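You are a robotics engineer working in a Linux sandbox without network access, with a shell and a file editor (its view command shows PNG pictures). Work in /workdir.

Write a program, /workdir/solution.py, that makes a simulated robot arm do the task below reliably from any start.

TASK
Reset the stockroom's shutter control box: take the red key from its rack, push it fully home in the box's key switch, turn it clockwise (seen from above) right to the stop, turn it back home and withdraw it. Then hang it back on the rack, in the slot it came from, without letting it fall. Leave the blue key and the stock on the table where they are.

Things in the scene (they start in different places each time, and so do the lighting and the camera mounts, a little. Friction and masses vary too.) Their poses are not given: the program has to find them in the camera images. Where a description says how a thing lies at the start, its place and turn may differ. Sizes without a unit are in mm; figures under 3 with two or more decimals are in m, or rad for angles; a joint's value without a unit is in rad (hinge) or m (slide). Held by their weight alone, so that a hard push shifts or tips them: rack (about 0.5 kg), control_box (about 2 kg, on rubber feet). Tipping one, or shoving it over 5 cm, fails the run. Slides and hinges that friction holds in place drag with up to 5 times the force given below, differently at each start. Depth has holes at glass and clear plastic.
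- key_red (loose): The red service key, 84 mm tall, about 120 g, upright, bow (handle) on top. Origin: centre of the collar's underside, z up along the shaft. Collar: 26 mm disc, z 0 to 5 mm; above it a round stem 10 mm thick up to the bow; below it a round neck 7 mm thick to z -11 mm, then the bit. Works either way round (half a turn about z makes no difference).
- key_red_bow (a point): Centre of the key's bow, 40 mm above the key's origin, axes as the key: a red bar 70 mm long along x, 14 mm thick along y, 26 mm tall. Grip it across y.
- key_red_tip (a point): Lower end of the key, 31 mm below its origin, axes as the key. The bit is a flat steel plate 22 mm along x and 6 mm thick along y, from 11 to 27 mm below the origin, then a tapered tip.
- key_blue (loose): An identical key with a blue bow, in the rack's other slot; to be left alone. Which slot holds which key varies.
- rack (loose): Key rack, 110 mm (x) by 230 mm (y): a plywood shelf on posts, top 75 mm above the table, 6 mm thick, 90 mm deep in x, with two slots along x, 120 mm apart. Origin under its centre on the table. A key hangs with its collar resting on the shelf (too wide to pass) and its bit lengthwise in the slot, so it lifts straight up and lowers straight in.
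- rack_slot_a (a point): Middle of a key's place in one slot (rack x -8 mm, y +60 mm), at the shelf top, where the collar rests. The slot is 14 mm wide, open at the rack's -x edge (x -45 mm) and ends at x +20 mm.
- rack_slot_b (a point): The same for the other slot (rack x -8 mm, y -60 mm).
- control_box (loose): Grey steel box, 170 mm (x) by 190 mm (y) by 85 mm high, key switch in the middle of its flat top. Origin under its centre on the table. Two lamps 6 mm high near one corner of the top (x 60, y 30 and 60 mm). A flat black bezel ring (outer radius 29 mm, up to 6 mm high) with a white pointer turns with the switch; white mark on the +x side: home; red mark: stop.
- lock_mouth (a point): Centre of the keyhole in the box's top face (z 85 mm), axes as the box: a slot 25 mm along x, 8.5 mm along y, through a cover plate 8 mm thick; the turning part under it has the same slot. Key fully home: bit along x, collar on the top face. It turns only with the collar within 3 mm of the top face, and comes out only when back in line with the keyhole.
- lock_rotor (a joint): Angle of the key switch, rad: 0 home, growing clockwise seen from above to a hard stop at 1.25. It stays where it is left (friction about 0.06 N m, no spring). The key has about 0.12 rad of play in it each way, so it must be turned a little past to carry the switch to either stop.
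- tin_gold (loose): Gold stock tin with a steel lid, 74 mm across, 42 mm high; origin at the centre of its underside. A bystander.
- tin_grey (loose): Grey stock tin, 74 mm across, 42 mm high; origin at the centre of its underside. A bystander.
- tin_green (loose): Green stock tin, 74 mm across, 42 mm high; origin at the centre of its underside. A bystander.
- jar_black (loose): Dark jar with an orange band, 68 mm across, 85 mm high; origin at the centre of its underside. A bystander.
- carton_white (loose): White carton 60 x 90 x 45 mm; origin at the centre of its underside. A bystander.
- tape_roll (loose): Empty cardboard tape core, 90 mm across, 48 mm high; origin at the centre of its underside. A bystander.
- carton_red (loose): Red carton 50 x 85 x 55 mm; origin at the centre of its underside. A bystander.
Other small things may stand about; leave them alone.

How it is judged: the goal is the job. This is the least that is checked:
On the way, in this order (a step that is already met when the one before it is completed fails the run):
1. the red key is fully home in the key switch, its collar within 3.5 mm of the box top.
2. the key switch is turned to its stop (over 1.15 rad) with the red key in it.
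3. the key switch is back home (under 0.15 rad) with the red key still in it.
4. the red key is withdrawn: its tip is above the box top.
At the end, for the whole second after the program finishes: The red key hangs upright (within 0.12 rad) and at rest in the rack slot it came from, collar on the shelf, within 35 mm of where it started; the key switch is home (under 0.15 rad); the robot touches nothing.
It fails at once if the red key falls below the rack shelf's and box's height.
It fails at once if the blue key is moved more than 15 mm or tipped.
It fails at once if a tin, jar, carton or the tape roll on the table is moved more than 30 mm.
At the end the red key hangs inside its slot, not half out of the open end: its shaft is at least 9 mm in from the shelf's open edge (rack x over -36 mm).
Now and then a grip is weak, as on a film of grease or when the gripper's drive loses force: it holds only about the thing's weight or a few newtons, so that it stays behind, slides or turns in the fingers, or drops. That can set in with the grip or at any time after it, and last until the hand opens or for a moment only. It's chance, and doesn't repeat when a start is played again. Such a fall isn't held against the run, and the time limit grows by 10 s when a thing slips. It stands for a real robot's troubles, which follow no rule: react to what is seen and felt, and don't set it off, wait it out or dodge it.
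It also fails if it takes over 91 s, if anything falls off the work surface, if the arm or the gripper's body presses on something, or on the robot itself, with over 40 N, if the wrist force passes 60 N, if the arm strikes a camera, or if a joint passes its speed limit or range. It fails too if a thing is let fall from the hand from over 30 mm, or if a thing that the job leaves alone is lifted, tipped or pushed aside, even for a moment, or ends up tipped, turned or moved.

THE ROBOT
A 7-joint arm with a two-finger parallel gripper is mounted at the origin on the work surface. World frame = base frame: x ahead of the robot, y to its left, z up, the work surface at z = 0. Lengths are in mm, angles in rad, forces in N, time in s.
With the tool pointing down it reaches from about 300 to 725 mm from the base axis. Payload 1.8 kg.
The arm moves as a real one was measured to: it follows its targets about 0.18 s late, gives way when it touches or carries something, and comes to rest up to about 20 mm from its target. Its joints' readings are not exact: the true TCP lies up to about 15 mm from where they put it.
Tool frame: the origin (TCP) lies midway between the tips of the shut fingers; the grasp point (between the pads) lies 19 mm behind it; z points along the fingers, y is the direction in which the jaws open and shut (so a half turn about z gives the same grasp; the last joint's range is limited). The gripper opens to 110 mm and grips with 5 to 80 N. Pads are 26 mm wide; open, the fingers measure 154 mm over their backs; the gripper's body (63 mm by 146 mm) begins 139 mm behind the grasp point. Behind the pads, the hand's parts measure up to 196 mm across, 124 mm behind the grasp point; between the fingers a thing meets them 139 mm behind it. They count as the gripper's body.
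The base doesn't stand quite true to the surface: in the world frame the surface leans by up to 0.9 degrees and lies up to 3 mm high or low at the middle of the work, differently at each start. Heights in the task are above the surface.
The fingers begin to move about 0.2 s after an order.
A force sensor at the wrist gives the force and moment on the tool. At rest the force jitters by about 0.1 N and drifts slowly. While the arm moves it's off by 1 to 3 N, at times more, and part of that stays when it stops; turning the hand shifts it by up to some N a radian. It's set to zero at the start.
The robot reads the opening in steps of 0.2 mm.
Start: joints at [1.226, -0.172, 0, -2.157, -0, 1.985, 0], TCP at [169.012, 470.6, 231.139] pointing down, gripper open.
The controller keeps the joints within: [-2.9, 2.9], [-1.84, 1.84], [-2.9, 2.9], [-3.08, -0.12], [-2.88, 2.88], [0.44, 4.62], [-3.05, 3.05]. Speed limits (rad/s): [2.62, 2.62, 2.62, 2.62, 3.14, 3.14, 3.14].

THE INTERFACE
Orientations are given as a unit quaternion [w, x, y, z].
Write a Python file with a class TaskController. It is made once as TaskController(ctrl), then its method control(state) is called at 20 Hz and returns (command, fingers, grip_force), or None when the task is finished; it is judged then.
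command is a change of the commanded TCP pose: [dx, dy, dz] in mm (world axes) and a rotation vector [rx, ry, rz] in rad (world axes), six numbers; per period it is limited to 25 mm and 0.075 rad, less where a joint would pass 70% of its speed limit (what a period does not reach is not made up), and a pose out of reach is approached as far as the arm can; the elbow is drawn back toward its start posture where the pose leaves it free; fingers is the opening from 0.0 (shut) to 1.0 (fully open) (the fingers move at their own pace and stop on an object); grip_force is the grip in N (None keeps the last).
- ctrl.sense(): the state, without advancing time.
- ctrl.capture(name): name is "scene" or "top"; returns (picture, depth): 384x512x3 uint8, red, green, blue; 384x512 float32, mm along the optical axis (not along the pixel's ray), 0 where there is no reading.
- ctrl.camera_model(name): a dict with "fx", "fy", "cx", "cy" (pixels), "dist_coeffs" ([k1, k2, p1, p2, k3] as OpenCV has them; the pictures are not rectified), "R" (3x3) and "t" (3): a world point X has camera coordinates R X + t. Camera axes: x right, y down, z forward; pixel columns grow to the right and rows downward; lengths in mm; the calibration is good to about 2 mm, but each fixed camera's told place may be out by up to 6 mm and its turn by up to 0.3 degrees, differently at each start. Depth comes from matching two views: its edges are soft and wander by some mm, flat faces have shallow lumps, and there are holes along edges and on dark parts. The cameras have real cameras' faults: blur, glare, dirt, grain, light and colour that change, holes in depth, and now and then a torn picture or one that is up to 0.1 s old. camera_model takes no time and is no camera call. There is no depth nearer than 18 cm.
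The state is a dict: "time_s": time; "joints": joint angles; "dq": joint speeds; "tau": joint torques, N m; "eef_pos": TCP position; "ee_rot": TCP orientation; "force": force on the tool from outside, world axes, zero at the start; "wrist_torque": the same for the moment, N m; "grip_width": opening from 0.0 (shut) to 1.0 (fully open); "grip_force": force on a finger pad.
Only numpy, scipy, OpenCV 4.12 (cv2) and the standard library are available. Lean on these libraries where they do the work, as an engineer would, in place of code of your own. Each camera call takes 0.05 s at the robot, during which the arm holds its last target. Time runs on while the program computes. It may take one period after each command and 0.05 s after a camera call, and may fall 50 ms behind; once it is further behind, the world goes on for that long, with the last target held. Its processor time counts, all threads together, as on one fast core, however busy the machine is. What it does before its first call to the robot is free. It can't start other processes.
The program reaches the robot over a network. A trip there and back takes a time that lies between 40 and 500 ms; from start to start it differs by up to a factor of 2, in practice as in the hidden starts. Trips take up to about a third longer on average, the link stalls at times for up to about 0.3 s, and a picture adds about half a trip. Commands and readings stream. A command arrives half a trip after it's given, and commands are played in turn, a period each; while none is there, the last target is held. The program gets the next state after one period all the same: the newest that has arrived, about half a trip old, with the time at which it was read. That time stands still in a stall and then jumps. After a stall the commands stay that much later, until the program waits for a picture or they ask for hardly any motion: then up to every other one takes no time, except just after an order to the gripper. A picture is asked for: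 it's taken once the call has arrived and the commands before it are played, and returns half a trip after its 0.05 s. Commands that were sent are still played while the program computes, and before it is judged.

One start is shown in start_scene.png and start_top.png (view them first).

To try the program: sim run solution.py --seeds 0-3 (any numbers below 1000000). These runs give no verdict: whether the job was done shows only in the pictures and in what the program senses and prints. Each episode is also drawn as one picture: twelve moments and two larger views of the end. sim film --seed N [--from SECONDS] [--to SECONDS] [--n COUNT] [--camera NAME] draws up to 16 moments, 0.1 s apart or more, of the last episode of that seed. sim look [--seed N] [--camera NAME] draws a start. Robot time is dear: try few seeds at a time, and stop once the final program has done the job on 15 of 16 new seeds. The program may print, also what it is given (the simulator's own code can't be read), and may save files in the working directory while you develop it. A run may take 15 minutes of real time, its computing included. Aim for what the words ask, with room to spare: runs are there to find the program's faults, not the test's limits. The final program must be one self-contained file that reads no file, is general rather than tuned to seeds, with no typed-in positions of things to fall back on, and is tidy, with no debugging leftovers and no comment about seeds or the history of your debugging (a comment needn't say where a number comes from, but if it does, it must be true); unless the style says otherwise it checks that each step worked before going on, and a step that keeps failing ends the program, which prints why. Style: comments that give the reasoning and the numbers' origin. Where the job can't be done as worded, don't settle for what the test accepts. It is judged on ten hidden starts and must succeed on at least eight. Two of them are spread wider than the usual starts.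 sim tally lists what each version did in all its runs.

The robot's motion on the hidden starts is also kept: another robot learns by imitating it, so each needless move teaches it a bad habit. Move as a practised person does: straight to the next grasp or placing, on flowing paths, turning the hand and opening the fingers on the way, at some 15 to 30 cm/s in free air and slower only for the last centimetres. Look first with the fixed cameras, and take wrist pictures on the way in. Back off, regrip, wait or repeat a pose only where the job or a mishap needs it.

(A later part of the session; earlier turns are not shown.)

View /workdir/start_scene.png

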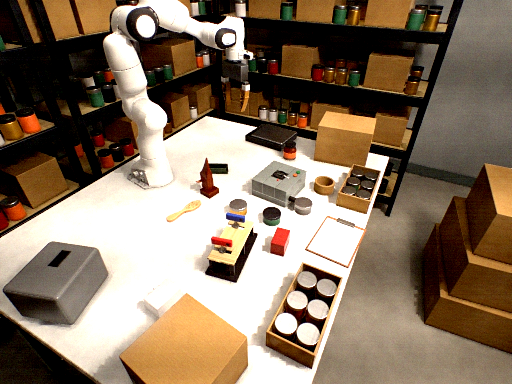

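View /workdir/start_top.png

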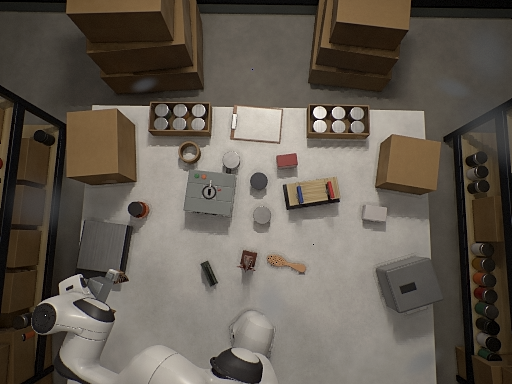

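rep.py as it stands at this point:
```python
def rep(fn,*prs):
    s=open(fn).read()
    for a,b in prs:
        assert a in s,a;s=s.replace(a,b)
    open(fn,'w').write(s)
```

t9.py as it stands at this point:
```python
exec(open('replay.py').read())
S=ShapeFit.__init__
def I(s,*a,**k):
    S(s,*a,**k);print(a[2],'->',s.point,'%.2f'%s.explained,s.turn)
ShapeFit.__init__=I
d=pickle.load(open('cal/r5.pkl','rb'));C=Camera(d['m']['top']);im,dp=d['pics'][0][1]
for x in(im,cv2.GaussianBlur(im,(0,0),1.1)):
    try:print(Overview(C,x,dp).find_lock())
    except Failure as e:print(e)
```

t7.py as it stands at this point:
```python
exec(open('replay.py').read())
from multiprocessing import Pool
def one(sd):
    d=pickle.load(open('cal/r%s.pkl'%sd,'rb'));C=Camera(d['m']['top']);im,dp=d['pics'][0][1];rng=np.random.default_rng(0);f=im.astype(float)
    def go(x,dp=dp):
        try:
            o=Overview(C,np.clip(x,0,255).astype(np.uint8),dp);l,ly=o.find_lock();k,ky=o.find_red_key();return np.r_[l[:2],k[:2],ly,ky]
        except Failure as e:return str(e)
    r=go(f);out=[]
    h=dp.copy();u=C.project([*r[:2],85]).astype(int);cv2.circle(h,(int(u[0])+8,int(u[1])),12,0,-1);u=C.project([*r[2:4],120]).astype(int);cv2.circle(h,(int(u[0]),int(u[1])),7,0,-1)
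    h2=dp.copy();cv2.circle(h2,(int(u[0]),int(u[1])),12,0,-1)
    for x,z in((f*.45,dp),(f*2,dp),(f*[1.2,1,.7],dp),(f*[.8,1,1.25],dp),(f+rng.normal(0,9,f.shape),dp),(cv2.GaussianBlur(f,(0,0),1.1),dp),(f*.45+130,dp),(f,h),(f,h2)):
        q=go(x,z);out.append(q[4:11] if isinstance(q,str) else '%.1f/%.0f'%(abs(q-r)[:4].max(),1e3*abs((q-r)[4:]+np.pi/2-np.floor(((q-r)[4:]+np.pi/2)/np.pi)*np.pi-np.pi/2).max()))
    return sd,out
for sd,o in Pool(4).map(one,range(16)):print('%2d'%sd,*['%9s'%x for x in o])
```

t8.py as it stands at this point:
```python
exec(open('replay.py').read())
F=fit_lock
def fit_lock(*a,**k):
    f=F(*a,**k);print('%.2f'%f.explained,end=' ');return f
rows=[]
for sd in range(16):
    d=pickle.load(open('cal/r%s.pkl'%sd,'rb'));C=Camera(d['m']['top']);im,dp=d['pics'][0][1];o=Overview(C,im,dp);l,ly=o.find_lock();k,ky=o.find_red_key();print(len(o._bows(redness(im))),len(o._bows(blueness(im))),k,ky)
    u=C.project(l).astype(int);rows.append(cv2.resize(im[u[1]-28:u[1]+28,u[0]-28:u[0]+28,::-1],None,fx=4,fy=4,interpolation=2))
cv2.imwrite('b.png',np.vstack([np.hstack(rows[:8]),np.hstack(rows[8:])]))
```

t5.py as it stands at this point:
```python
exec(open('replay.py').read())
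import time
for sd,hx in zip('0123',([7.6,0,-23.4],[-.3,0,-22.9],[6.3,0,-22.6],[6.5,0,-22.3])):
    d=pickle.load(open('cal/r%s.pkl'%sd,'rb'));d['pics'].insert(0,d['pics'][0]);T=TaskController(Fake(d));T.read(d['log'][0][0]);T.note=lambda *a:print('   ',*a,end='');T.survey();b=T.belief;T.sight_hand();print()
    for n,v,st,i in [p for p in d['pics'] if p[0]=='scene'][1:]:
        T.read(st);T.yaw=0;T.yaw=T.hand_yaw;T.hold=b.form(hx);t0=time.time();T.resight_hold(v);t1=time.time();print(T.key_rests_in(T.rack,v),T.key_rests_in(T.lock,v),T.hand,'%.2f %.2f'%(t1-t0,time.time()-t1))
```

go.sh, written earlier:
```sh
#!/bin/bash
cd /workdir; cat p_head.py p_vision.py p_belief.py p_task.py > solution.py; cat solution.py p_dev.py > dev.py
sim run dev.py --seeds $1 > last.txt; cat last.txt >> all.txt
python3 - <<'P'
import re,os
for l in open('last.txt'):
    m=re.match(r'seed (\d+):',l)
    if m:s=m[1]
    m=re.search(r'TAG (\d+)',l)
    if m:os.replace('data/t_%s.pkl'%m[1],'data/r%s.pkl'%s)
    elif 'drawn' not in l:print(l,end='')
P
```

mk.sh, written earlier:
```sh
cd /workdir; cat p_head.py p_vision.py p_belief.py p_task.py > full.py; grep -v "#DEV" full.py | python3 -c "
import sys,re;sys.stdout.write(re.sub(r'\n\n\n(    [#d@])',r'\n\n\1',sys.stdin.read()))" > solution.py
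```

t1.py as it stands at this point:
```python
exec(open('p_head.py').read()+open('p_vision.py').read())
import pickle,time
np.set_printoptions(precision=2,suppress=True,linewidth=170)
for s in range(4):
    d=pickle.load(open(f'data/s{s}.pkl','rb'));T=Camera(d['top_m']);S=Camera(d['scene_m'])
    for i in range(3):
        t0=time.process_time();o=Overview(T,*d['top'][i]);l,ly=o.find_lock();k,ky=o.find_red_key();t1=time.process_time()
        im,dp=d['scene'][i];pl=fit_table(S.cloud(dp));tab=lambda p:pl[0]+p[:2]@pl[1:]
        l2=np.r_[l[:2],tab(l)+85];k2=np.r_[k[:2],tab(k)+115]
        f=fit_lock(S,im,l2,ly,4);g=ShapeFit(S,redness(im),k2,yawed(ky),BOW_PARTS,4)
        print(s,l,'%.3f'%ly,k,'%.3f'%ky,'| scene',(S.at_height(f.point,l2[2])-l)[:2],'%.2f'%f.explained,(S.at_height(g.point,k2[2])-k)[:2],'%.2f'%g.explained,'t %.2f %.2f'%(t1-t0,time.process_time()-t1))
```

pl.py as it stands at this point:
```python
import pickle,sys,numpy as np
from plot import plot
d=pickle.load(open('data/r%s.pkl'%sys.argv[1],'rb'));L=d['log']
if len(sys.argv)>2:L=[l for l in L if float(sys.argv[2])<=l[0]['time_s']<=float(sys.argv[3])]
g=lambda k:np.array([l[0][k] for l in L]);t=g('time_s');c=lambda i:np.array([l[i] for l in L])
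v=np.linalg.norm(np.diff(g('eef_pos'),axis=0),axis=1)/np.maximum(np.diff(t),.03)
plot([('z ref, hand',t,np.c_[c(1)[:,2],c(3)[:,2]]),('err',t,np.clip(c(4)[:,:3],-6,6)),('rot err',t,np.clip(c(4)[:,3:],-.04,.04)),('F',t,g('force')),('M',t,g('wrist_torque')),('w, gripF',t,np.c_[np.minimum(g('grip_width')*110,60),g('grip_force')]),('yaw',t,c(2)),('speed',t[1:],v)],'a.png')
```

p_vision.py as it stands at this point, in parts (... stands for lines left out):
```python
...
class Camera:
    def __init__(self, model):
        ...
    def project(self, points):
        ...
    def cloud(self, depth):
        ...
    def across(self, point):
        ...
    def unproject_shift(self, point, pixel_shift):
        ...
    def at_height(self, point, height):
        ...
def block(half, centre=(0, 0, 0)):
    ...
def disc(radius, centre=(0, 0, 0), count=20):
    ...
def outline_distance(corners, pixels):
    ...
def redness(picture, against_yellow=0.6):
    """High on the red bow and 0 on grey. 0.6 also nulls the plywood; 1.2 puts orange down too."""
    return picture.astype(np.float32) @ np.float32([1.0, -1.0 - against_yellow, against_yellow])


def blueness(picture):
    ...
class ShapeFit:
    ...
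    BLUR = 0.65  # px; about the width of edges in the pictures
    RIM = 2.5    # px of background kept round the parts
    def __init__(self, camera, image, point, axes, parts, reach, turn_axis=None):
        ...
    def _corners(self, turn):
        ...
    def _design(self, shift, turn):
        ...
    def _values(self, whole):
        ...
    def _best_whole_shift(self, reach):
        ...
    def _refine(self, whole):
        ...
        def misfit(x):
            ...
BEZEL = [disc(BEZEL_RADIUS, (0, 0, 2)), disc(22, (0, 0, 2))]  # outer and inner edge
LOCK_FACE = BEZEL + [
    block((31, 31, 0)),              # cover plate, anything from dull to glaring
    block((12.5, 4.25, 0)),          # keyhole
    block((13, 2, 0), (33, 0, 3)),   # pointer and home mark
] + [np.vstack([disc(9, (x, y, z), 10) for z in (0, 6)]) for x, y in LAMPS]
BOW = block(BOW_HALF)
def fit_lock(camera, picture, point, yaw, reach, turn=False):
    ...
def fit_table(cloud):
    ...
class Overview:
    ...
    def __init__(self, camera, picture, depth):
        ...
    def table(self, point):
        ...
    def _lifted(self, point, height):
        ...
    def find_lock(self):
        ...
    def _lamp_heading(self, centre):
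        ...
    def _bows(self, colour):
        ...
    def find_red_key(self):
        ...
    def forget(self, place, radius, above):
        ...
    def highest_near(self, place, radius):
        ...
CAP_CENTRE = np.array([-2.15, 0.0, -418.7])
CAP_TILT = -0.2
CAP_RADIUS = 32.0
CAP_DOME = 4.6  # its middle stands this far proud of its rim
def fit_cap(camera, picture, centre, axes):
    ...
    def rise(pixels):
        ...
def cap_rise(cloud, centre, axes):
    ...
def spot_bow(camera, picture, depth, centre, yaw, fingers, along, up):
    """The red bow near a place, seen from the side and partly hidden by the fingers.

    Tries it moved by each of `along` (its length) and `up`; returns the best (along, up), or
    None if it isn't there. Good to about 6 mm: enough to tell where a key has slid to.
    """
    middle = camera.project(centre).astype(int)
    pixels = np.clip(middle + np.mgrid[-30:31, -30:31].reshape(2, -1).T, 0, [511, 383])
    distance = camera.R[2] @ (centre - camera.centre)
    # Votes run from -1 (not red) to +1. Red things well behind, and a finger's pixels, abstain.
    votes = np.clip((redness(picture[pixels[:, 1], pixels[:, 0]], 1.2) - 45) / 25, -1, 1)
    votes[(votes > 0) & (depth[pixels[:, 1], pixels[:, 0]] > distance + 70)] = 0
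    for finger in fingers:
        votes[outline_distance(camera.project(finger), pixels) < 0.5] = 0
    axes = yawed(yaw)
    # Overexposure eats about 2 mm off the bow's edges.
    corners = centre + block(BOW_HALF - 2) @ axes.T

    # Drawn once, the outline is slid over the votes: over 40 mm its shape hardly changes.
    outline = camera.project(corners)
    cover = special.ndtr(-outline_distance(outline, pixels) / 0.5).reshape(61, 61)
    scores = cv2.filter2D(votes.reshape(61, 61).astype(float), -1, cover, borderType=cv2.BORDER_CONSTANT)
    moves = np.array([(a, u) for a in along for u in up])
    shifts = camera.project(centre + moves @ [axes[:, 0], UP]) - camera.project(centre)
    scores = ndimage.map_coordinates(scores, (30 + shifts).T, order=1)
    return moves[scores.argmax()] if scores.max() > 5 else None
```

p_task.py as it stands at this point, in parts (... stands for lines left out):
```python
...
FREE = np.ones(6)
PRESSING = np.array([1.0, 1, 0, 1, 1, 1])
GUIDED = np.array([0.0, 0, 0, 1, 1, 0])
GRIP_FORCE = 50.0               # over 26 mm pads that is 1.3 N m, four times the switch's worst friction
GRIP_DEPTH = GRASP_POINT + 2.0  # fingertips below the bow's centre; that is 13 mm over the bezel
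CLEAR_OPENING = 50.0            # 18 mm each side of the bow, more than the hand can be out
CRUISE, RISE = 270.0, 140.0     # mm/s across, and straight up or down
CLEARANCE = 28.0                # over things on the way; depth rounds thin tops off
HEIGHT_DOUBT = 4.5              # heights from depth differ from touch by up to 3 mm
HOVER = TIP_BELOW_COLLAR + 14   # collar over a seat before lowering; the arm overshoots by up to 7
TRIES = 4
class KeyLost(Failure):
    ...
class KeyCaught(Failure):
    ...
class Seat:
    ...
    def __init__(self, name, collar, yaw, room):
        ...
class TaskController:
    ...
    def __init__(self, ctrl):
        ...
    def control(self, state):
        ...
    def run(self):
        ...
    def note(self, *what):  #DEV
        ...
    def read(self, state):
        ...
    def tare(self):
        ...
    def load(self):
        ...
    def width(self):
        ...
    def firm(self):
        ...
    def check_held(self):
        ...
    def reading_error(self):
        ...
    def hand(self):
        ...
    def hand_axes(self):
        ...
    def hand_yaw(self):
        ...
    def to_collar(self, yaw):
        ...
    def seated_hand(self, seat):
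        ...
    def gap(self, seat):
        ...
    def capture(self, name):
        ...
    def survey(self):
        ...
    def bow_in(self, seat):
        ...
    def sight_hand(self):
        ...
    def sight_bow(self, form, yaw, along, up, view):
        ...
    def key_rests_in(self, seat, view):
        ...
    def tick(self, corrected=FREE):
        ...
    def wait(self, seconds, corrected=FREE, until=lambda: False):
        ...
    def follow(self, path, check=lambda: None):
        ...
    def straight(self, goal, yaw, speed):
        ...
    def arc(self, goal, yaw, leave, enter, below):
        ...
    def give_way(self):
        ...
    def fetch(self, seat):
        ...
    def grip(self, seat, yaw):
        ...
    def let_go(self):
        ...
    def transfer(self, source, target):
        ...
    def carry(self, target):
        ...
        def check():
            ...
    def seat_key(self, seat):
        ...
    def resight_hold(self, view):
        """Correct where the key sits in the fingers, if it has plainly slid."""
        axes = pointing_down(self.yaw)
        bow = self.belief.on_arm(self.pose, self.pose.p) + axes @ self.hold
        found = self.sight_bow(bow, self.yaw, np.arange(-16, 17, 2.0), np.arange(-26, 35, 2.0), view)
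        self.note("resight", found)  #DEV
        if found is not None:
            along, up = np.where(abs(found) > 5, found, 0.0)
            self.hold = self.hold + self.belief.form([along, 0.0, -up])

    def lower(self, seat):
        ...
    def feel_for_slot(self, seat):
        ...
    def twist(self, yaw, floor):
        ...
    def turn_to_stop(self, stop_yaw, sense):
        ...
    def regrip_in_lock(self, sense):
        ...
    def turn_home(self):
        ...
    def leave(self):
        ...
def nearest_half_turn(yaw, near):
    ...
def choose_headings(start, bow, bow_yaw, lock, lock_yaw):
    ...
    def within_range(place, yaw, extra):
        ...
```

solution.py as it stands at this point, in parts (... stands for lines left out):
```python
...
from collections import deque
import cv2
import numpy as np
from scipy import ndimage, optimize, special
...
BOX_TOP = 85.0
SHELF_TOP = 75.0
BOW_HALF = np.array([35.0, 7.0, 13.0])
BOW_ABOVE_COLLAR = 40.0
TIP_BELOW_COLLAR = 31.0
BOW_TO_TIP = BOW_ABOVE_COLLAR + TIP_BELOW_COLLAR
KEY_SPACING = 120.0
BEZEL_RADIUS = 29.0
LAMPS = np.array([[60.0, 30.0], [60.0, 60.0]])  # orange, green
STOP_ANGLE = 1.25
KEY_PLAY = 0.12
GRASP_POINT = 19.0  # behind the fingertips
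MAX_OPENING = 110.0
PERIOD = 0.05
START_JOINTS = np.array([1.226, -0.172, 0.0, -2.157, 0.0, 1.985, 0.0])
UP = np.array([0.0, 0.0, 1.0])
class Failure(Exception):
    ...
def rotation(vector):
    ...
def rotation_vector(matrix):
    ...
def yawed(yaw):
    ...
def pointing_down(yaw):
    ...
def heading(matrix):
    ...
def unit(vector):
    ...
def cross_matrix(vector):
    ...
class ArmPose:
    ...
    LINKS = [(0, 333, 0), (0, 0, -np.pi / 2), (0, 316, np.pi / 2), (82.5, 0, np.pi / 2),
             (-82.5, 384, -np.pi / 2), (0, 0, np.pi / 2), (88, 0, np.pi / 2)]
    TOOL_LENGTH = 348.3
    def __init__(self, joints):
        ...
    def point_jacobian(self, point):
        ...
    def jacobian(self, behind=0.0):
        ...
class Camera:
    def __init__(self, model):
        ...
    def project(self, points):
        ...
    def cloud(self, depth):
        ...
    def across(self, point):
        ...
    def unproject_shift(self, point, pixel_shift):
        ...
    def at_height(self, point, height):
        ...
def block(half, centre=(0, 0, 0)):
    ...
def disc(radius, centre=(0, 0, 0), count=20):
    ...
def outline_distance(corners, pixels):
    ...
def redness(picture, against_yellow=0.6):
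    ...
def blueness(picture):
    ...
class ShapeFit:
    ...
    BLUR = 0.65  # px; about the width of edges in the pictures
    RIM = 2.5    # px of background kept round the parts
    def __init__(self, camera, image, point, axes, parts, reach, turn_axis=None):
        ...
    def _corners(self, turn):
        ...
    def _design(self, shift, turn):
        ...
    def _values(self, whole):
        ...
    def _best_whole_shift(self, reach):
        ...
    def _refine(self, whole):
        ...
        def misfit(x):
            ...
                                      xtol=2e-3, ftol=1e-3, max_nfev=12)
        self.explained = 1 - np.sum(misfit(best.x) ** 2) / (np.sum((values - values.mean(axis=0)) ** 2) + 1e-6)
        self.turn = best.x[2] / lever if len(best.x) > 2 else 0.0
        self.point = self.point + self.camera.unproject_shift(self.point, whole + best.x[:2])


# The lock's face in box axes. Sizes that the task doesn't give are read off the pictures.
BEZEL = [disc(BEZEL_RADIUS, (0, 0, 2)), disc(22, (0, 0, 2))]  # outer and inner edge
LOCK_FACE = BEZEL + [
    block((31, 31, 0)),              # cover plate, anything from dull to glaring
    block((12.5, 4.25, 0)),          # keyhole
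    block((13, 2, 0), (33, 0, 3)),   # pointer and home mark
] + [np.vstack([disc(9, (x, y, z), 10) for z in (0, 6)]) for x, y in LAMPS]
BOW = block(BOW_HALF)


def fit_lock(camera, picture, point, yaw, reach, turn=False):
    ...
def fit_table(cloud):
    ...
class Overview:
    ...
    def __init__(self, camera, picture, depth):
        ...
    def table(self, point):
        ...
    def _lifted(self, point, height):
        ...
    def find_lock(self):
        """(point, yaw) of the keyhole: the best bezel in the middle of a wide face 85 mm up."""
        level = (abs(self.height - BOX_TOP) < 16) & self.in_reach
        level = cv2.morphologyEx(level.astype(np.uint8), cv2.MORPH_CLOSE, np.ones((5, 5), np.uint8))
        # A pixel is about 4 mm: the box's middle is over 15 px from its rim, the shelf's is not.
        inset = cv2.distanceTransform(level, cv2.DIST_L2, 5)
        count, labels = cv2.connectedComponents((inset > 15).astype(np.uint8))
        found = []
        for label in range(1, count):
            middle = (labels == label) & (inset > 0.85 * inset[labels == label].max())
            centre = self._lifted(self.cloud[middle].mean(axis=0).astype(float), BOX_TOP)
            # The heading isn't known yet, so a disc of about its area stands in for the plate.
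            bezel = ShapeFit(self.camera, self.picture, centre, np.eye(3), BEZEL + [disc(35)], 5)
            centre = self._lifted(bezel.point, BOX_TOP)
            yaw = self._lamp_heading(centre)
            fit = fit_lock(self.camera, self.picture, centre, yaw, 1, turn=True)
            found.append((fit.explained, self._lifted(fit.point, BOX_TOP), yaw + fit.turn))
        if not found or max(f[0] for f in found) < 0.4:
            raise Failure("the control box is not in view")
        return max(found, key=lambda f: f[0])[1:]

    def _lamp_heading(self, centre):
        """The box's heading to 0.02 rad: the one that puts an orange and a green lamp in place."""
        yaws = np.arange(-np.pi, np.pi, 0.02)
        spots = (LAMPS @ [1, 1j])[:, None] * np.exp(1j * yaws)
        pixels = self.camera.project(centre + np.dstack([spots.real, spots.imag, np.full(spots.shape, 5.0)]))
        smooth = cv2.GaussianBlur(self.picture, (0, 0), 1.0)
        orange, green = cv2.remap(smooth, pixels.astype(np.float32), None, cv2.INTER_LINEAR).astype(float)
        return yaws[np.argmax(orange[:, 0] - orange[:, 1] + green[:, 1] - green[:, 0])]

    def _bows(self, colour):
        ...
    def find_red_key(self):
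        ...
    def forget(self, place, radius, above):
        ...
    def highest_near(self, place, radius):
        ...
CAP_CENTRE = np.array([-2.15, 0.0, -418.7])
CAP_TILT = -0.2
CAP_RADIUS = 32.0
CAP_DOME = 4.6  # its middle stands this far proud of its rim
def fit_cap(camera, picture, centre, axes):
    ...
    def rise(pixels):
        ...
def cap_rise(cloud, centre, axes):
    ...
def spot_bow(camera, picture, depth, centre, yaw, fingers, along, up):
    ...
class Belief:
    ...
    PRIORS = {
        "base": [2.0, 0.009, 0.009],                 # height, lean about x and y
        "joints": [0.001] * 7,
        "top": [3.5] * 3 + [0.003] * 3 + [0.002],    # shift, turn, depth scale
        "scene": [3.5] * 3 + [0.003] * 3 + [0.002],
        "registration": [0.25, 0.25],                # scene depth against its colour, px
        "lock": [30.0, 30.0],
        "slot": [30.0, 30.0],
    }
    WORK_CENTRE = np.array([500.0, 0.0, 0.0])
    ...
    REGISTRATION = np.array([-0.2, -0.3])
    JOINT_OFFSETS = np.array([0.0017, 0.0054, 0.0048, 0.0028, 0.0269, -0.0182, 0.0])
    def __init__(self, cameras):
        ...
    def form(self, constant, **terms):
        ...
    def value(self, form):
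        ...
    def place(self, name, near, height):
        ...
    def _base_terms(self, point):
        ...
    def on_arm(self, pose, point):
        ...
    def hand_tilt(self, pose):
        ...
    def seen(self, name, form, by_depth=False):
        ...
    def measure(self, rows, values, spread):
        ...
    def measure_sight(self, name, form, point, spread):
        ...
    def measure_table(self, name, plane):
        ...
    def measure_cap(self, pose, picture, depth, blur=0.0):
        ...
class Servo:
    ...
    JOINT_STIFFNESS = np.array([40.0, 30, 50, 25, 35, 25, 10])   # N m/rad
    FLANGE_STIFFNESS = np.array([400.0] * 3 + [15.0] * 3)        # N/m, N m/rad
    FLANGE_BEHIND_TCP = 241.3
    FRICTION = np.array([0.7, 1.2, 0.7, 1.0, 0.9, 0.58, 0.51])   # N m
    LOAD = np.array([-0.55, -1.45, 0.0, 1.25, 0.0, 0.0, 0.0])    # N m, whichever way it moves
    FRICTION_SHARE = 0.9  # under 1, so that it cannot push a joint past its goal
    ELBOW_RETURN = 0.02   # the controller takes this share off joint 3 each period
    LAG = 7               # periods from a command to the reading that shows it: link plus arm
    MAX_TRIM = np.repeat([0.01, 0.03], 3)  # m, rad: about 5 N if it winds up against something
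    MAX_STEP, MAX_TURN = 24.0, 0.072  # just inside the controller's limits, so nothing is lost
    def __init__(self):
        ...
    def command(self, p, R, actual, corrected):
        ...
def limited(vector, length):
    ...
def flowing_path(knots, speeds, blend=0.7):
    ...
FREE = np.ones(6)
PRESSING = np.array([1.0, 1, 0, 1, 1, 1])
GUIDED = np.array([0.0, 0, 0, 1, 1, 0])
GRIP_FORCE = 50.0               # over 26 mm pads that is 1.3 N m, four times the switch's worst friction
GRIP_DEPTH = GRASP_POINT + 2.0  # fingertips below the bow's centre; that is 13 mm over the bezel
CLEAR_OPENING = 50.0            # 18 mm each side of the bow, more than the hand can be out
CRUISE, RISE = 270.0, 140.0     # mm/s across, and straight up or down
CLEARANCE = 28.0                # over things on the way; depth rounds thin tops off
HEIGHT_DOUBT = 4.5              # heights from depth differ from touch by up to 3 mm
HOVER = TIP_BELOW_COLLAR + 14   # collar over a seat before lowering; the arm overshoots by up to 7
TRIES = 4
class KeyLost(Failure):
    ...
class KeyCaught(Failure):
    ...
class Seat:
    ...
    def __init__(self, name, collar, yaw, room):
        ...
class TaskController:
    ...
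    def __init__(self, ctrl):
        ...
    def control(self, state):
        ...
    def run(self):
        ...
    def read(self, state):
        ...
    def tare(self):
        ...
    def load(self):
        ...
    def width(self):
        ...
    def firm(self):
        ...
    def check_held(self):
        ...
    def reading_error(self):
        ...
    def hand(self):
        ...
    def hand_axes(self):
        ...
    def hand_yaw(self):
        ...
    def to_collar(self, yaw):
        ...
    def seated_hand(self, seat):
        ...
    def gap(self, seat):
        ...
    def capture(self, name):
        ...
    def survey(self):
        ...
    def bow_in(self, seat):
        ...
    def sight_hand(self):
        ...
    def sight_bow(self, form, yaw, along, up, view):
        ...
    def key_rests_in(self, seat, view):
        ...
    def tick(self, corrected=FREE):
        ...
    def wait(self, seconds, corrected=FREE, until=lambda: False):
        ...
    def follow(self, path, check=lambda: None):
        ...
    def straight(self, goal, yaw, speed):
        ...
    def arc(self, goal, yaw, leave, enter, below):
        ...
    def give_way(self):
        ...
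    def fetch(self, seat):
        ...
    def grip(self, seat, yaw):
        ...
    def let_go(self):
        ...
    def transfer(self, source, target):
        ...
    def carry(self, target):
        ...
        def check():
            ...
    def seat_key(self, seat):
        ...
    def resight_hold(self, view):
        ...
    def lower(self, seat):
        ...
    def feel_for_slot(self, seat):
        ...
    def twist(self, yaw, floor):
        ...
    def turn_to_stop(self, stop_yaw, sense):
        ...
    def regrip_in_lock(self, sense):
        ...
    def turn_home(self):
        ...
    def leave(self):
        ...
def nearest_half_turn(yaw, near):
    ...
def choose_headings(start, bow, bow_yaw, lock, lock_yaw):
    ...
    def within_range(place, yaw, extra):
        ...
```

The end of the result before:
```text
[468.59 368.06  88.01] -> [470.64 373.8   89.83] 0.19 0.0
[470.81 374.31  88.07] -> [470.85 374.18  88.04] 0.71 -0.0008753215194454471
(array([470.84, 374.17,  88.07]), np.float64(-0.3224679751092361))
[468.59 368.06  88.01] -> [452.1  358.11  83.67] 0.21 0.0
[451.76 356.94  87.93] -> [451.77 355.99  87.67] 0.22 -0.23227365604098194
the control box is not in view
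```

```bash
cd /workdir; python3 - <<'E'
from rep import rep
rep('p_vision.py',("""            # The heading isn't known yet, so a disc of about its area stands in for the plate.
            bezel = ShapeFit(self.camera, self.picture, centre, np.eye(3), BEZEL + [disc(35)], 5)
            centre = self._lifted(bezel.point, BOX_TOP)
""","""            centre = self._bezel_near(centre)
"""),
("""    def _lamp_heading""",'''    def _bezel_near(self, centre):
        """The bezel's centre to half a pixel: the best thin dark ring within 6 px."""
        thin_dark = cv2.morphologyEx(cv2.cvtColor(self.picture, cv2.COLOR_RGB2GRAY), cv2.MORPH_BLACKHAT,
                                     np.ones((5, 5))).astype(np.float32)
        shifts = np.mgrid[-6:6.1:0.5, -6:6.1:0.5].reshape(2, -1).T
        rings = self.camera.project(centre + disc((BEZEL_RADIUS + BEZEL_INNER) / 2, count=32)) + shifts[:, None]
        # The root favours a ring that is dark all the way round over one very dark line.
        scores = np.sqrt(cv2.remap(thin_dark, rings.astype(np.float32), None, cv2.INTER_LINEAR)).sum(axis=1)
        return self._lifted(centre + self.camera.unproject_shift(centre, shifts[scores.argmax()]), BOX_TOP)

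    def _lamp_heading'''),
("""BEZEL = [disc(BEZEL_RADIUS, (0, 0, 2)), disc(22, (0, 0, 2))]  # outer and inner edge
LOCK_FACE = BEZEL + [
""","""BEZEL_INNER = 22.0
LOCK_FACE = [
    disc(BEZEL_RADIUS, (0, 0, 2)),
    disc(BEZEL_INNER, (0, 0, 2)),
"""))
E
sh mk.sh; python3 t9.py; OPENBLAS_NUM_THREADS=1 python3 t7.py; python3 t8.py | cut -c1-5 | tr '\n' ' '; awk 'length>118' solution.py; ./go.sh 20-23
```

```text
[470.67 374.11  88.06] -> [470.83 374.18  88.1 ] 0.71 -0.020398127014664855
(array([470.83, 374.19,  88.07]), np.float64(-0.32199078060445546))
[472.67 374.16  88.06] -> [470.95 374.3   87.93] 0.82 -0.019448644687625475
(array([470.93, 374.26,  88.07]), np.float64(-0.32104129827741607))
 0     0.0/0     1.9/8     0.2/2     0.4/3    0.8/13     0.2/9     0.0/0     0.0/0     0.0/0
 1     0.1/1    0.4/19    0.2/11    0.4/12     1.5/8    0.4/14     0.1/1     0.0/0     0.0/0
 2     0.0/1    1.3/19    0.6/10    0.8/11    0.3/37    0.4/13     0.0/1     0.0/0     0.0/0
 3     0.1/1    0.3/18     0.1/6     0.6/3    2.3/32     0.5/8     0.1/1     0.0/0     0.0/0
 4     0.0/1     0.9/7    0.1/11    0.2/14    0.4/10     0.4/0     0.0/1     0.0/0     0.0/0
 5     0.0/1    1.5/27     0.5/4     1.1/3     0.3/6     0.2/2     0.0/1     0.0/0     0.0/0
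 6     0.0/1     0.1/4    0.3/12    0.3/13    4.9/15     0.4/8     0.0/1     0.0/0     0.0/0
 7     0.0/1    1.6/10     0.1/1     0.5/2    1.6/12     0.1/4     0.0/1     0.0/0     0.0/0
 8     0.2/4     0.0/4     0.2/8    0.8/16    1.5/46     0.3/4     0.2/4     0.0/0     0.0/0
 9     0.1/1    2.6/38     0.5/8     0.9/2    1.1/12     0.2/5     0.1/1     0.0/0     0.0/0
10     0.1/1    0.8/14     0.1/3     0.2/6    0.4/19    0.6/14     0.1/1     0.0/0     0.0/0
11     0.3/6    1.5/21     0.3/5     0.4/3    0.6/24     0.3/7     0.3/6     0.0/0     0.0/0
12     0.1/1    2.5/31     0.5/7     0.8/3    0.7/13    0.7/11     0.1/1     0.0/0     0.0/0
13     0.8/5     0.8/9     0.2/5     1.4/9     1.3/0     0.2/6     0.8/5     0.0/0     0.0/0
14     0.0/3    0.7/11     0.2/2    0.5/18     1.1/9     0.3/8     0.0/3     0.0/0     0.0/0
15     0.1/0    0.2/16     0.2/0     0.3/1    0.6/10    0.5/10     0.1/0     0.0/0     0.0/0
0.79  0.76  0.72  0.76  0.69  0.71  0.74  0.76  0.77  0.75  0.75  0.76  0.70  0.71  0.77  0.72  seed 20: ran (26.2 s, 0.1 s of it while the program computed)
  peaks (forces smoothed over 0.04 s; joint_speed as a share of its limit): {'wrist_N': 4.65, 'joint_speed': 0.35}
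  printed:
    0.75 survey [401.54 349.16  85.  ] 0.338 [ 447.34 -267.85   75.  ] -0.016 0.711
    5.38 look 0 0.081 [ 0.65 -0.39  0.73]
    6.63 grip 11.697 49.967
    6.63 hold [  0.56   0.01 -22.3 ]
    10.79 look 0 1.05 [-0.23 -0.12 -0.2 ]
    12.83 lowered 1.1 [-0.47 -0.24  2.03 -0.01] [0.76 0.02 1.1 ]
    15.13 stop -1.437 0.453 0.306 11.697 [0.37 0.41 1.08]
    17.49 stop 0.178 0.457 0.295 11.697 [0.33 0.37 1.05]
    17.98 centred
    23.39 lowered -0.01 [-0.48  0.8   1.41  0.02] [-0.51  0.03 -0.01]
    24.84 rests rack [0. 0.]
    Done: the switch was turned to its stop and back, and the key hangs in its slot.
seed 21: ran (23.71 s, 0.05 s of it while the program computed)
  peaks (forces smoothed over 0.04 s; joint_speed as a share of its limit): {'wrist_N': 3.89, 'joint_speed': 0.35}
  printed:
    0.76 survey [ 495.27 -110.5    85.  ] -0.271 [613.6  216.96  75.  ] -0.14 0.621
    4.28 look 0 0.807 [ 0.64  0.14 -0.29]
    5.54 grip 11.946 30.456
    5.54 hold [ -0.65  -0.1  -23.38]
    8.94 look 0 0.09 [ 0.14 -0.92  0.33]
    10.89 lowered 1.015 [-0.08  0.47  2.87  0.  ] [ 0.93 -0.63  1.01]
    12.98 stop -1.426 0.339 0.154 11.697 [-1.61 -3.12  1.06]
    15.24 stop 0.17 0.389 0.155 11.697 [ 0.85 -0.98  1.04]
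    15.73 centred
    20.27 lowered -0.173 [-1.09 -1.25  3.03 -0.01] [ 1.19 -0.39 -0.17]
    21.82 rests rack None
    22.07 rests rack None
    22.33 rests rack None
    Stopped at 21.5 s: the key is not seen hanging in its slot.
seed 22: ran (26.54 s, 0.06 s of it while the program computed)
  peaks (forces smoothed over 0.04 s; joint_speed as a share of its limit): {'wrist_N': 6.08, 'joint_speed': 0.35}
  printed:
    0.78 survey [508.69 310.52  85.  ] 0.233 [ 495.24 -245.16   75.  ] 0.086 0.833
    5.48 look 0 0.48 [-1.92 -0.37  0.11]
    6.95 grip 11.697 50.0
    6.95 hold [  0.68   0.14 -21.49]
    11.13 look 0 0.366 [ 0.04 -0.15  0.52]
    13.34 lowered -0.495 [-0.83 -0.97  3.46  0.01] [ 1.72  0.6  -0.49]
    15.53 stop -1.427 0.383 0.245 11.697 [ 0.85 -0.92 -0.37]
    17.83 stop 0.171 0.388 0.246 11.697 [ 0.33 -0.2  -0.43]
    18.34 centred
    23.54 lowered 0.038 [-1.11  1.13  4.59  0.  ] [-0.17  0.1   0.04]
    25.17 rests rack [0. 0.]
    Done: the switch was turned to its stop and back, and the key hangs in its slot.
seed 23: ran (23.63 s, 0.06 s of it while the program computed)
  peaks (forces smoothed over 0.04 s; joint_speed as a share of its limit): {'wrist_N': 4.43, 'joint_speed': 0.34}
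  printed:
    0.57 survey [ 604.36 -304.94   85.  ] -0.196 [484.03 140.62  75.  ] -0.295 0.816
    3.77 look 0 0.074 [-2.06 -2.83 -0.52]
    4.97 grip 11.946 31.359
    4.97 hold [  0.28  -0.86 -21.16]
    8.87 look 1 0.358 [-0.58  0.19 -1.67]
    10.82 lowered 0.722 [-1.    0.82  3.74  0.  ] [0.82 0.06 0.72]
    12.78 stop -1.413 0.273 0.132 11.697 [-1.08 -0.5   0.8 ]
    15.22 stop 0.166 0.323 0.14 11.697 [0.76 1.02 0.65]
    15.72 centred
    20.56 lowered -0.029 [-0.54 -0.28  2.23 -0.01] [ 0.2  -0.59 -0.03]
    22.29 rests rack [0. 0.]
    Done: the switch was turned to its stop and back, and the key hangs in its slot.
4 run
```

```bash
cd /workdir; cat > v10.py <<'E'
exec(open('replay.py').read())
rows=[]
for sd in sys.argv[1:]:
    d=pickle.load(open('data/r%s.pkl'%sd,'rb'));T=TaskController(Fake(d));T.read(d['log'][0][0]);T.survey();b=T.belief;S=T.cameras['scene'];row=[]
    c=b.value(b.seen('scene',T.bow_in(T.rack)));u=np.round(S.project(c)).astype(int);Z=10;sc=[p for p in d['pics'] if p[0]=='scene']
    for n,(im,dp),st,i in (sc[0],sc[-1]):
        sl=np.s_[u[1]-20:u[1]+20,u[0]-20:u[0]+20]
        for x in (im[sl][...,::-1],cv2.cvtColor(np.clip(redness(im,1.2)[sl]*2,0,255).astype(np.uint8),cv2.COLOR_GRAY2BGR)):
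            o=cv2.resize(x,None,fx=Z,fy=Z,interpolation=0);cv2.polylines(o,[cv2.convexHull((((S.project(c+BOW@yawed(T.rack.yaw).T)-u+20.5)*Z)).astype(np.int32))],True,(0,255,0));row.append(o)
    print(im[u[1]-2:u[1]+3,u[0]],(dp[u[1]-3:u[1]+4,u[0]-6:u[0]+7]-S.R[2]@(c-S.centre)).round())
    rows.append(np.hstack(row))
cv2.imwrite('b.png',np.vstack(rows))
E
python3 v10.py 21 23; ls -t pics | head -4
```

View /workdir/b.png

```text
[[119  41  43]
 [ 81  29  29]
 [ 74  34  33]
 [ 74  34  33]
 [ 72  38  31]] [[   47.    23.    12.    18. -1366. -1366. -1366. -1366. -1366.   210.   228.   237.   240.]
 [   45.     4.     7.     1.    -3.     6.    24. -1366. -1366. -1366. -1366.   215.   224.]
 [   37.    15.    11.     4.    -2.    -2.    -6.    -6.    12. -1366. -1366. -1366. -1366.]
 [-1366.    29.    17. -1366.     1.   -10.   -13.   -11.   -13.   -10. -1366. -1366. -1366.]
 [-1366.    64.    30.    19.     8.     5.     1.    -7.    -9.   -16.   -11.    -8.    -3.]
 [-1366.    72.    43.    35.    20.     6.     3.     2.    -2.    -9.   -17.   -19.   -17.]
 [   83.    57.    46.    40.    32.    14.    11. -1366.    15.     5.    -8.   -14.   -14.]]
[[188  16   3]
 [162   0   0]
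 [132   0   0]
 [127   3   0]
 [117  13   0]] [[   63.    23.     8.    -4.    -7.    -2. -1333. -1333. -1333. -1333. -1333. -1333. -1333.]
 [   63.    20.     9.    -1.    -6.    -8.    -2.     5. -1333. -1333. -1333. -1333.   131.]
 [-1333.    48.    26.     8.    -4.    -8.   -15.    -6.    -5.    13. -1333. -1333.    64.]
 [-1333. -1333.    55.    23.    -3.    -9.   -11.   -10.   -11.    -4. -1333.    11.    30.]
 [  160. -1333. -1333. -1333.    22.     4.    -7.    -9.   -12.    -7.   -14.    -7. -1333.]
 [-1333. -1333. -1333. -1333.    47.    21.     3.    -6.   -13.   -11.   -13.   -18.   -11.]
 [-1333. -1333. -1333.    76.    47.    28.     7.    -3.    -6.   -16.   -18.   -21.   -11.]]
film_33_23.png
film_33_22.png
film_33_21.png
film_33_20.png
```

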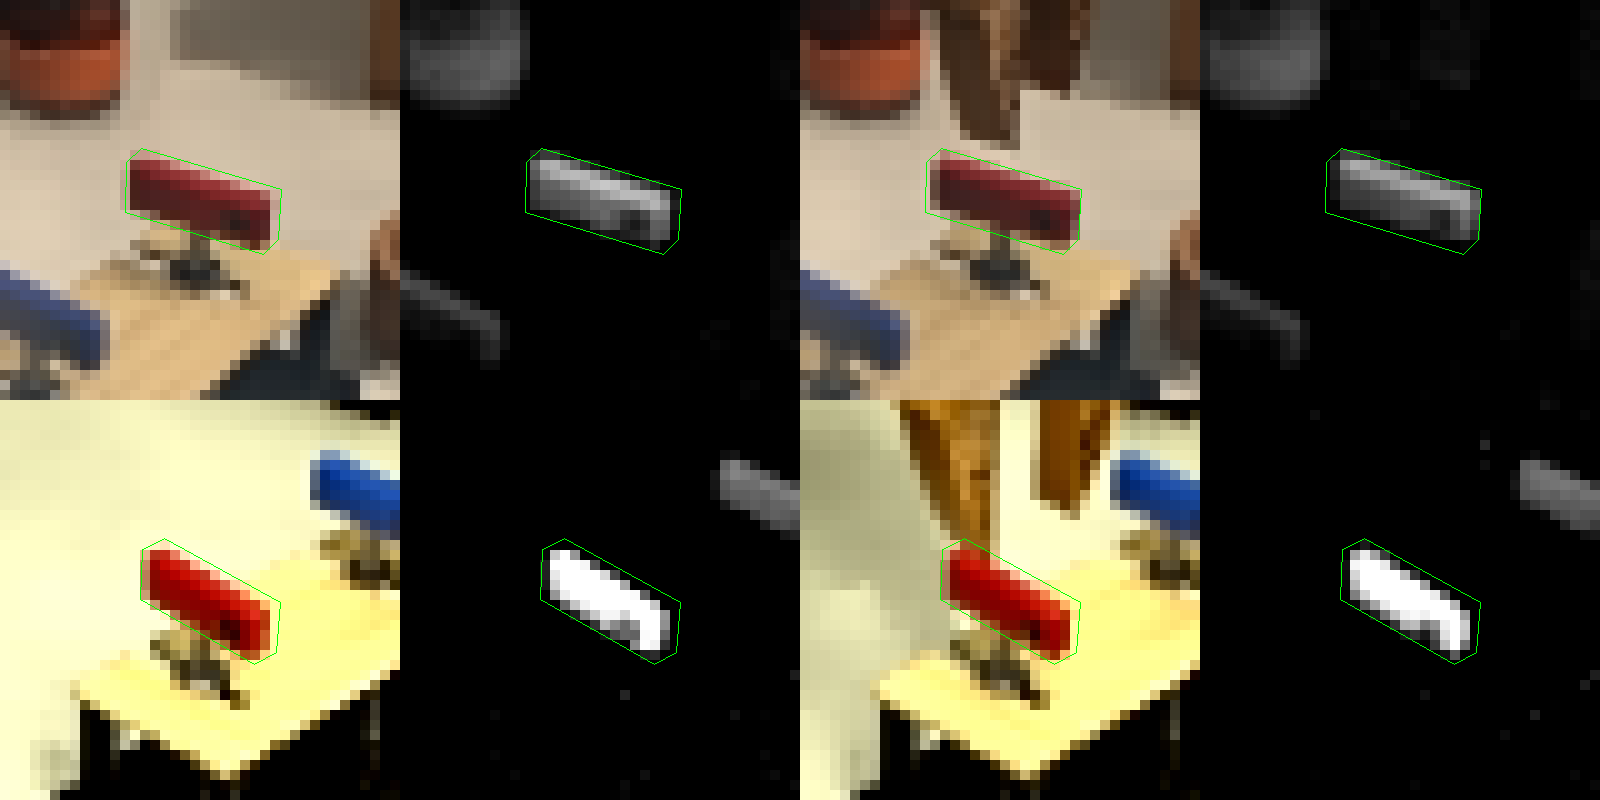

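```bash
cd /workdir; export OMP_NUM_THREADS=1 OPENBLAS_NUM_THREADS=1; python3 - <<'E'
from rep import rep
rep('p_vision.py',('''    return picture.astype(np.float32) @ np.float32([1.0, -1.0 - against_yellow, against_yellow])''','''    red, green, blue = np.moveaxis(picture.astype(np.float32), -1, 0)
    # Only yellow is marked down: blue in excess of green must not count as red.
    return red - np.maximum(green, blue) - against_yellow * np.maximum(green - blue, 0)'''),
('"""High on the red bow and 0 on grey. 0.6 also nulls the plywood; 1.2 puts orange down too."""','"""High on the red bow, 0 on grey. 0.6 about nulls the plywood; 1.2 puts orange down too."""'),
("""    votes = np.clip((redness(picture[pixels[:, 1], pixels[:, 0]], 1.2) - 45) / 25, -1, 1)
""","""    # As a share of brightness the bow's redness is 0.3 or more, in shade or glare; a finger's is
    # under 0.15. The 30 keeps grain in black pixels from counting.
    colours = picture[pixels[:, 1], pixels[:, 0]]
    votes = np.clip((redness(colours, 1.2) / (colours[:, 0] + 30.0) - 0.2) / 0.1, -1, 1)
"""))
E
sh mk.sh; python3 t7.py; python3 t8.py | cut -c1-9 | tr '\n' '|'; echo; python3 t5.py | cut -c1-72
cat > t10.py <<'E'
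exec(open('replay.py').read())
for sd in list(range(4,16))+list(range(20,24)):
    d=pickle.load(open(('cal' if sd<16 else 'data')+'/r%d.pkl'%sd,'rb'));T=TaskController(Fake(d));T.read(d['log'][0][0]);T.survey();T.note=lambda *a:print(*a[1:],end=' ')
    sc=[p for p in d['pics'] if p[0]=='scene'];print(sd,end=': ')
    for p in(sc[0],sc[-1]):T.read(p[2]);T.key_rests_in(T.rack,p[1]);T.key_rests_in(T.lock,p[1])
    print()
E
python3 t10.py
```

```text
 0     0.0/0     1.9/8     0.2/2    0.4/19    0.2/14     0.2/9     0.0/0     0.0/0     0.0/0
 1     0.1/1    0.3/24    0.3/11     1.2/3     1.4/8    0.3/14     0.1/1     0.0/0     0.0/0
 2     0.0/1    1.3/19    0.6/10     0.4/7    0.4/40    0.4/13     0.0/1     0.0/0     0.0/0
 3     0.0/1    0.3/18     0.1/6     0.6/3    0.6/35     0.5/8     0.0/1     0.0/0     0.0/0
 4     0.0/1     0.9/7    0.1/11    0.1/14    0.5/15     0.4/0     0.0/1     0.0/0     0.0/0
 5     0.0/1    1.4/27     0.5/4    0.9/12     0.4/6     0.3/1     0.0/1     0.0/0     0.0/0
 6     0.1/1     0.2/4     0.1/7     0.5/8    4.7/43     0.3/8     0.1/1     0.0/0     0.0/0
 7     0.0/1    1.6/10     0.1/1     0.2/7     1.6/7     0.1/4     0.0/1     0.0/0     0.0/0
 8     0.2/4     0.0/4     0.2/8    0.5/10    1.3/32     0.3/4     0.2/4     0.0/0     0.0/0
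 9     0.1/1    2.7/38     0.5/8     0.7/2     0.9/8     0.2/5     0.1/1     0.0/0     0.0/0
10     0.1/1    0.8/14     0.1/3    0.4/18    0.7/26    0.6/14     0.1/1     0.0/0     0.0/0
11     0.3/6    1.3/21     0.3/5   red key    0.8/17     0.2/7     0.3/6     0.0/0     0.0/0
12     0.1/1    2.5/31     0.5/7     0.2/4    0.7/14    0.7/11     0.1/1     0.0/0     0.0/0
13     0.8/5     0.9/9     0.2/6     0.4/8     1.1/3     0.2/6     0.8/5     0.0/0     0.0/0
14     0.0/2    0.7/12     0.2/1    1.1/10    1.5/13     0.3/8     0.0/2     0.0/0     0.0/0
15     0.1/0    0.2/16     0.2/0     0.1/5     0.7/2    0.5/10     0.1/0     0.0/0     0.0/0
0.79 1 1 |0.76 1 1 |0.72 1 1 |0.76 1 1 |0.69 1 1 |0.71 1 1 |0.74 1 1 |0.76 1 1 |0.77 1 1 |0.75 1 1 |0.75 1 1 |0.76 1 1 |0.70 1 1 |0.71 2 1 |0.77 2 1 |0.72 1 1 |
    survey [ 622.28 -282.72   85.  ] 0.15907003138120035 [511.1  208.45 
    resight [ -4. -22.]    rests rack [0. 0.]    rests lock NoneTrue Fal
    resight [0. 4.]    rests rack [3. 6.]    rests lock NoneTrue False [
    resight [0. 0.]    rests rack None    rests lock NoneFalse False [50
    resight [ 0. -4.]    rests rack None    rests lock NoneFalse False [
    resight [0. 0.]    rests rack None    rests lock [ 9. 39.]False Fals
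    resight [0. 0.]    rests rack None    rests lock [0. 0.]False True [
    resight [0. 4.]    rests rack None    rests lock NoneFalse False [ 6
    resight None    rests rack [6. 3.]    rests lock NoneTrue False [506
    survey [425.2  373.94  85.  ] -0.0742296427512242 [ 444.9  -238.92  
    resight None    rests rack [0. 0.]    rests lock NoneTrue False [ 44
    resight [0. 0.]    rests rack [3. 9.]    rests lock NoneTrue False [
    resight [0. 0.]    rests rack None    rests lock NoneFalse False [ 4
    resight [6. 2.]    rests rack None    rests lock [-6. 39.]False Fals
    resight [0. 0.]    rests rack None    rests lock [-6. 33.]False Fals
    resight [0. 0.]    rests rack None    rests lock [0. 0.]False True [
    resight [0. 4.]    rests rack None    rests lock NoneFalse False [42
    resight None    rests rack [0. 3.]    rests lock NoneTrue False [ 44
    survey [ 556.07 -165.48   85.  ] -0.3080163648640447 [564.23 151.71 
    resight [ -4. -26.]    rests rack [0. 0.]    rests lock NoneTrue Fal
    resight [0. 4.]    rests rack [0. 6.]    rests lock NoneTrue False [
    resight [0. 4.]    rests rack None    rests lock NoneFalse False [55
    resight [0. 0.]    rests rack None    rests lock [ 3. 39.]False Fals
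    resight [0. 4.]    rests rack None    rests lock [ 9. 39.]False Fals
    resight [0. 4.]    rests rack None    rests lock [0. 0.]False True [
    resight [-12.   0.]    rests rack None    rests lock [-3. 33.]False 
    resight None    rests rack [6. 3.]    rests lock NoneTrue False [559
    survey [501.62 203.2   85.  ] -0.23233029553430284 [ 425.   -108.66 
    resight [ -6. -26.]    rests rack [0. 0.]    rests lock NoneTrue Fal
    resight [0. 0.]    rests rack [3. 6.]    rests lock NoneTrue False [
    resight [0. 0.]    rests rack [ 0. 39.]    rests lock NoneFalse Fals
    resight [16.  6.]    rests rack None    rests lock [ 6. 39.]False Fa
    resight [0. 0.]    rests rack None    rests lock [0. 0.]False True [
    resight [-16. -12.]    rests rack None    rests lock [  6. -15.]Fals
    resight None    rests rack [0. 6.]    rests lock NoneTrue False [ 41
4: rack [-6.  3.] lock None rack [-6.  3.] lock None 
5: rack [0. 0.] lock None rack [0. 0.] lock None 
6: rack [0. 0.] lock None rack [6. 3.] lock None 
7: rack [-6. -3.] lock None rack [-3. -6.] lock None 
8: rack [0. 0.] lock None rack [0. 0.] lock None 
9: rack [-3.  0.] lock [-9. 39.] rack [-3. -6.] lock [-9. 39.] 
10: rack [0. 0.] lock None rack [0. 3.] lock None 
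11: rack [0. 0.] lock None rack [0. 0.] lock None 
12: rack [0. 0.] lock None rack [0. 0.] lock None 
13: rack [0. 0.] lock None rack [0. 0.] lock None 
14: rack [0. 0.] lock None rack [0. 0.] lock None 
15: rack [0. 0.] lock None rack [0. 0.] lock None 
20: rack [0. 0.] lock None rack [0. 0.] lock None 
21: rack [0. 0.] lock None rack [0. 0.] lock None 
22: rack [0. 0.] lock None rack [0. 0.] lock None 
23: rack [0. 0.] lock None rack [0. 0.] lock None
```

```bash
cd /workdir; export OMP_NUM_THREADS=1 OPENBLAS_NUM_THREADS=1; python3 - <<'E'
from rep import rep
rep('p_task.py',("""            along, up = np.where(abs(found) > 5, found, 0.0)
""","""            # Under 6 mm is within the sighting's doubt. The pads leave only the bow's end in view,
            # so a best match at the very end of the range is some other red thing.
            along, up = np.where(abs(found) > 5, found, 0.0) * (abs(found[0]) < 16)
"""))
E
sh mk.sh; cat > t11.py <<'E'
exec(open('replay.py').read())
for sd in list(range(4,16))+list(range(20,24)):
    d=pickle.load(open(('cal' if sd<16 else 'data')+'/r%d.pkl'%sd,'rb'));T=TaskController(Fake(d));T.read(d['log'][0][0]);T.survey();b=T.belief;o=T.overview;C=T.cameras['top']
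    reds=o._bows(redness(o.picture));blue=o._bows(blueness(o.picture))[0]
    last=[p for p in d['pics'] if p[0]=='top'][-1][1][0]
    f=ShapeFit(C,blueness(last),blue[0],yawed(blue[1]),[BOW],2,UP)
    S=T.cameras['scene'];sc=[p[1][0] for p in d['pics'] if p[0]=='scene'];bb=b.value(b.seen('scene',b.form(np.r_[blue[0][:2]+b.value(T.rack.collar)[:2]-o.find_red_key()[0][:2],115])))
    g=[ShapeFit(S,blueness(x),bb,yawed(blue[1]),[BOW],2) for x in(sc[0],sc[-1])]
    im=d['pics'][0][1];x=np.clip(im[0]*[.88,1,1.15],0,255).astype(np.uint8);k=Overview(C,x,im[1]).find_red_key()[0]
    print(sd,'blue moved after pick',(f.point-blue[0])[:2],'%.2f'%f.explained,'| start->end (scene) %.1f'%np.linalg.norm(g[0].point-g[1].point),'%.2f'%g[1].explained,'| cast %.1f'%np.linalg.norm((k-o.find_red_key()[0])[:2]),[r[0] for r in reds] if len(reds)>1 else '',blue[0] if len(reds)>1 else '')
E
python3 t11.py
```

```text
4 blue moved after pick [-0.37 -0.3 ] 0.85 | start->end (scene) 2.8 0.74 | cast 0.1  
5 blue moved after pick [ 0.3  -0.11] 0.90 | start->end (scene) 1.4 0.68 | cast 0.3  
6 blue moved after pick [-0.54 -0.36] 0.89 | start->end (scene) 27.8 0.59 | cast 0.8  
7 blue moved after pick [-0.43  0.09] 0.89 | start->end (scene) 0.1 0.75 | cast 0.3  
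8 blue moved after pick [0.18 0.03] 0.92 | start->end (scene) 0.1 0.81 | cast 0.5  
9 blue moved after pick [ 0.48 -0.43] 0.89 | start->end (scene) 10.8 0.47 | cast 2.0  
10 blue moved after pick [-0.47 -0.11] 0.88 | start->end (scene) 1.1 0.72 | cast 0.2  
11 blue moved after pick [-0.4 -0.5] 0.91 | start->end (scene) 0.3 0.78 | cast 1.4  
12 blue moved after pick [-0.05 -0.02] 0.89 | start->end (scene) 0.6 0.79 | cast 0.7  
13 blue moved after pick [-0.02  0.  ] 0.89 | start->end (scene) 1.0 0.73 | cast 0.5  
14 blue moved after pick [-0.24  0.03] 0.87 | start->end (scene) 0.8 0.78 | cast 0.6 [array([ 451.78, -286.11,  116.47]), array([432.42, 412.63, 112.14])] [ 479.48 -403.29  117.31]
15 blue moved after pick [-0.29  0.07] 0.91 | start->end (scene) 2.3 0.88 | cast 0.2  
20 blue moved after pick [-0.06  0.05] 0.84 | start->end (scene) 0.1 0.70 | cast 0.7 [array([ 444.97, -270.63,  126.26]), array([473.31, 467.82, 115.6 ])] [ 443.1  -391.34  128.01]
21 blue moved after pick [ 0.69 -0.16] 0.90 | start->end (scene) 0.1 0.81 | cast 0.8  
22 blue moved after pick [0.06 0.03] 0.89 | start->end (scene) 1.0 0.63 | cast 0.2  
23 blue moved after pick [-0.07 -0.02] 0.90 | start->end (scene) 0.3 0.88 | cast 0.3
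```

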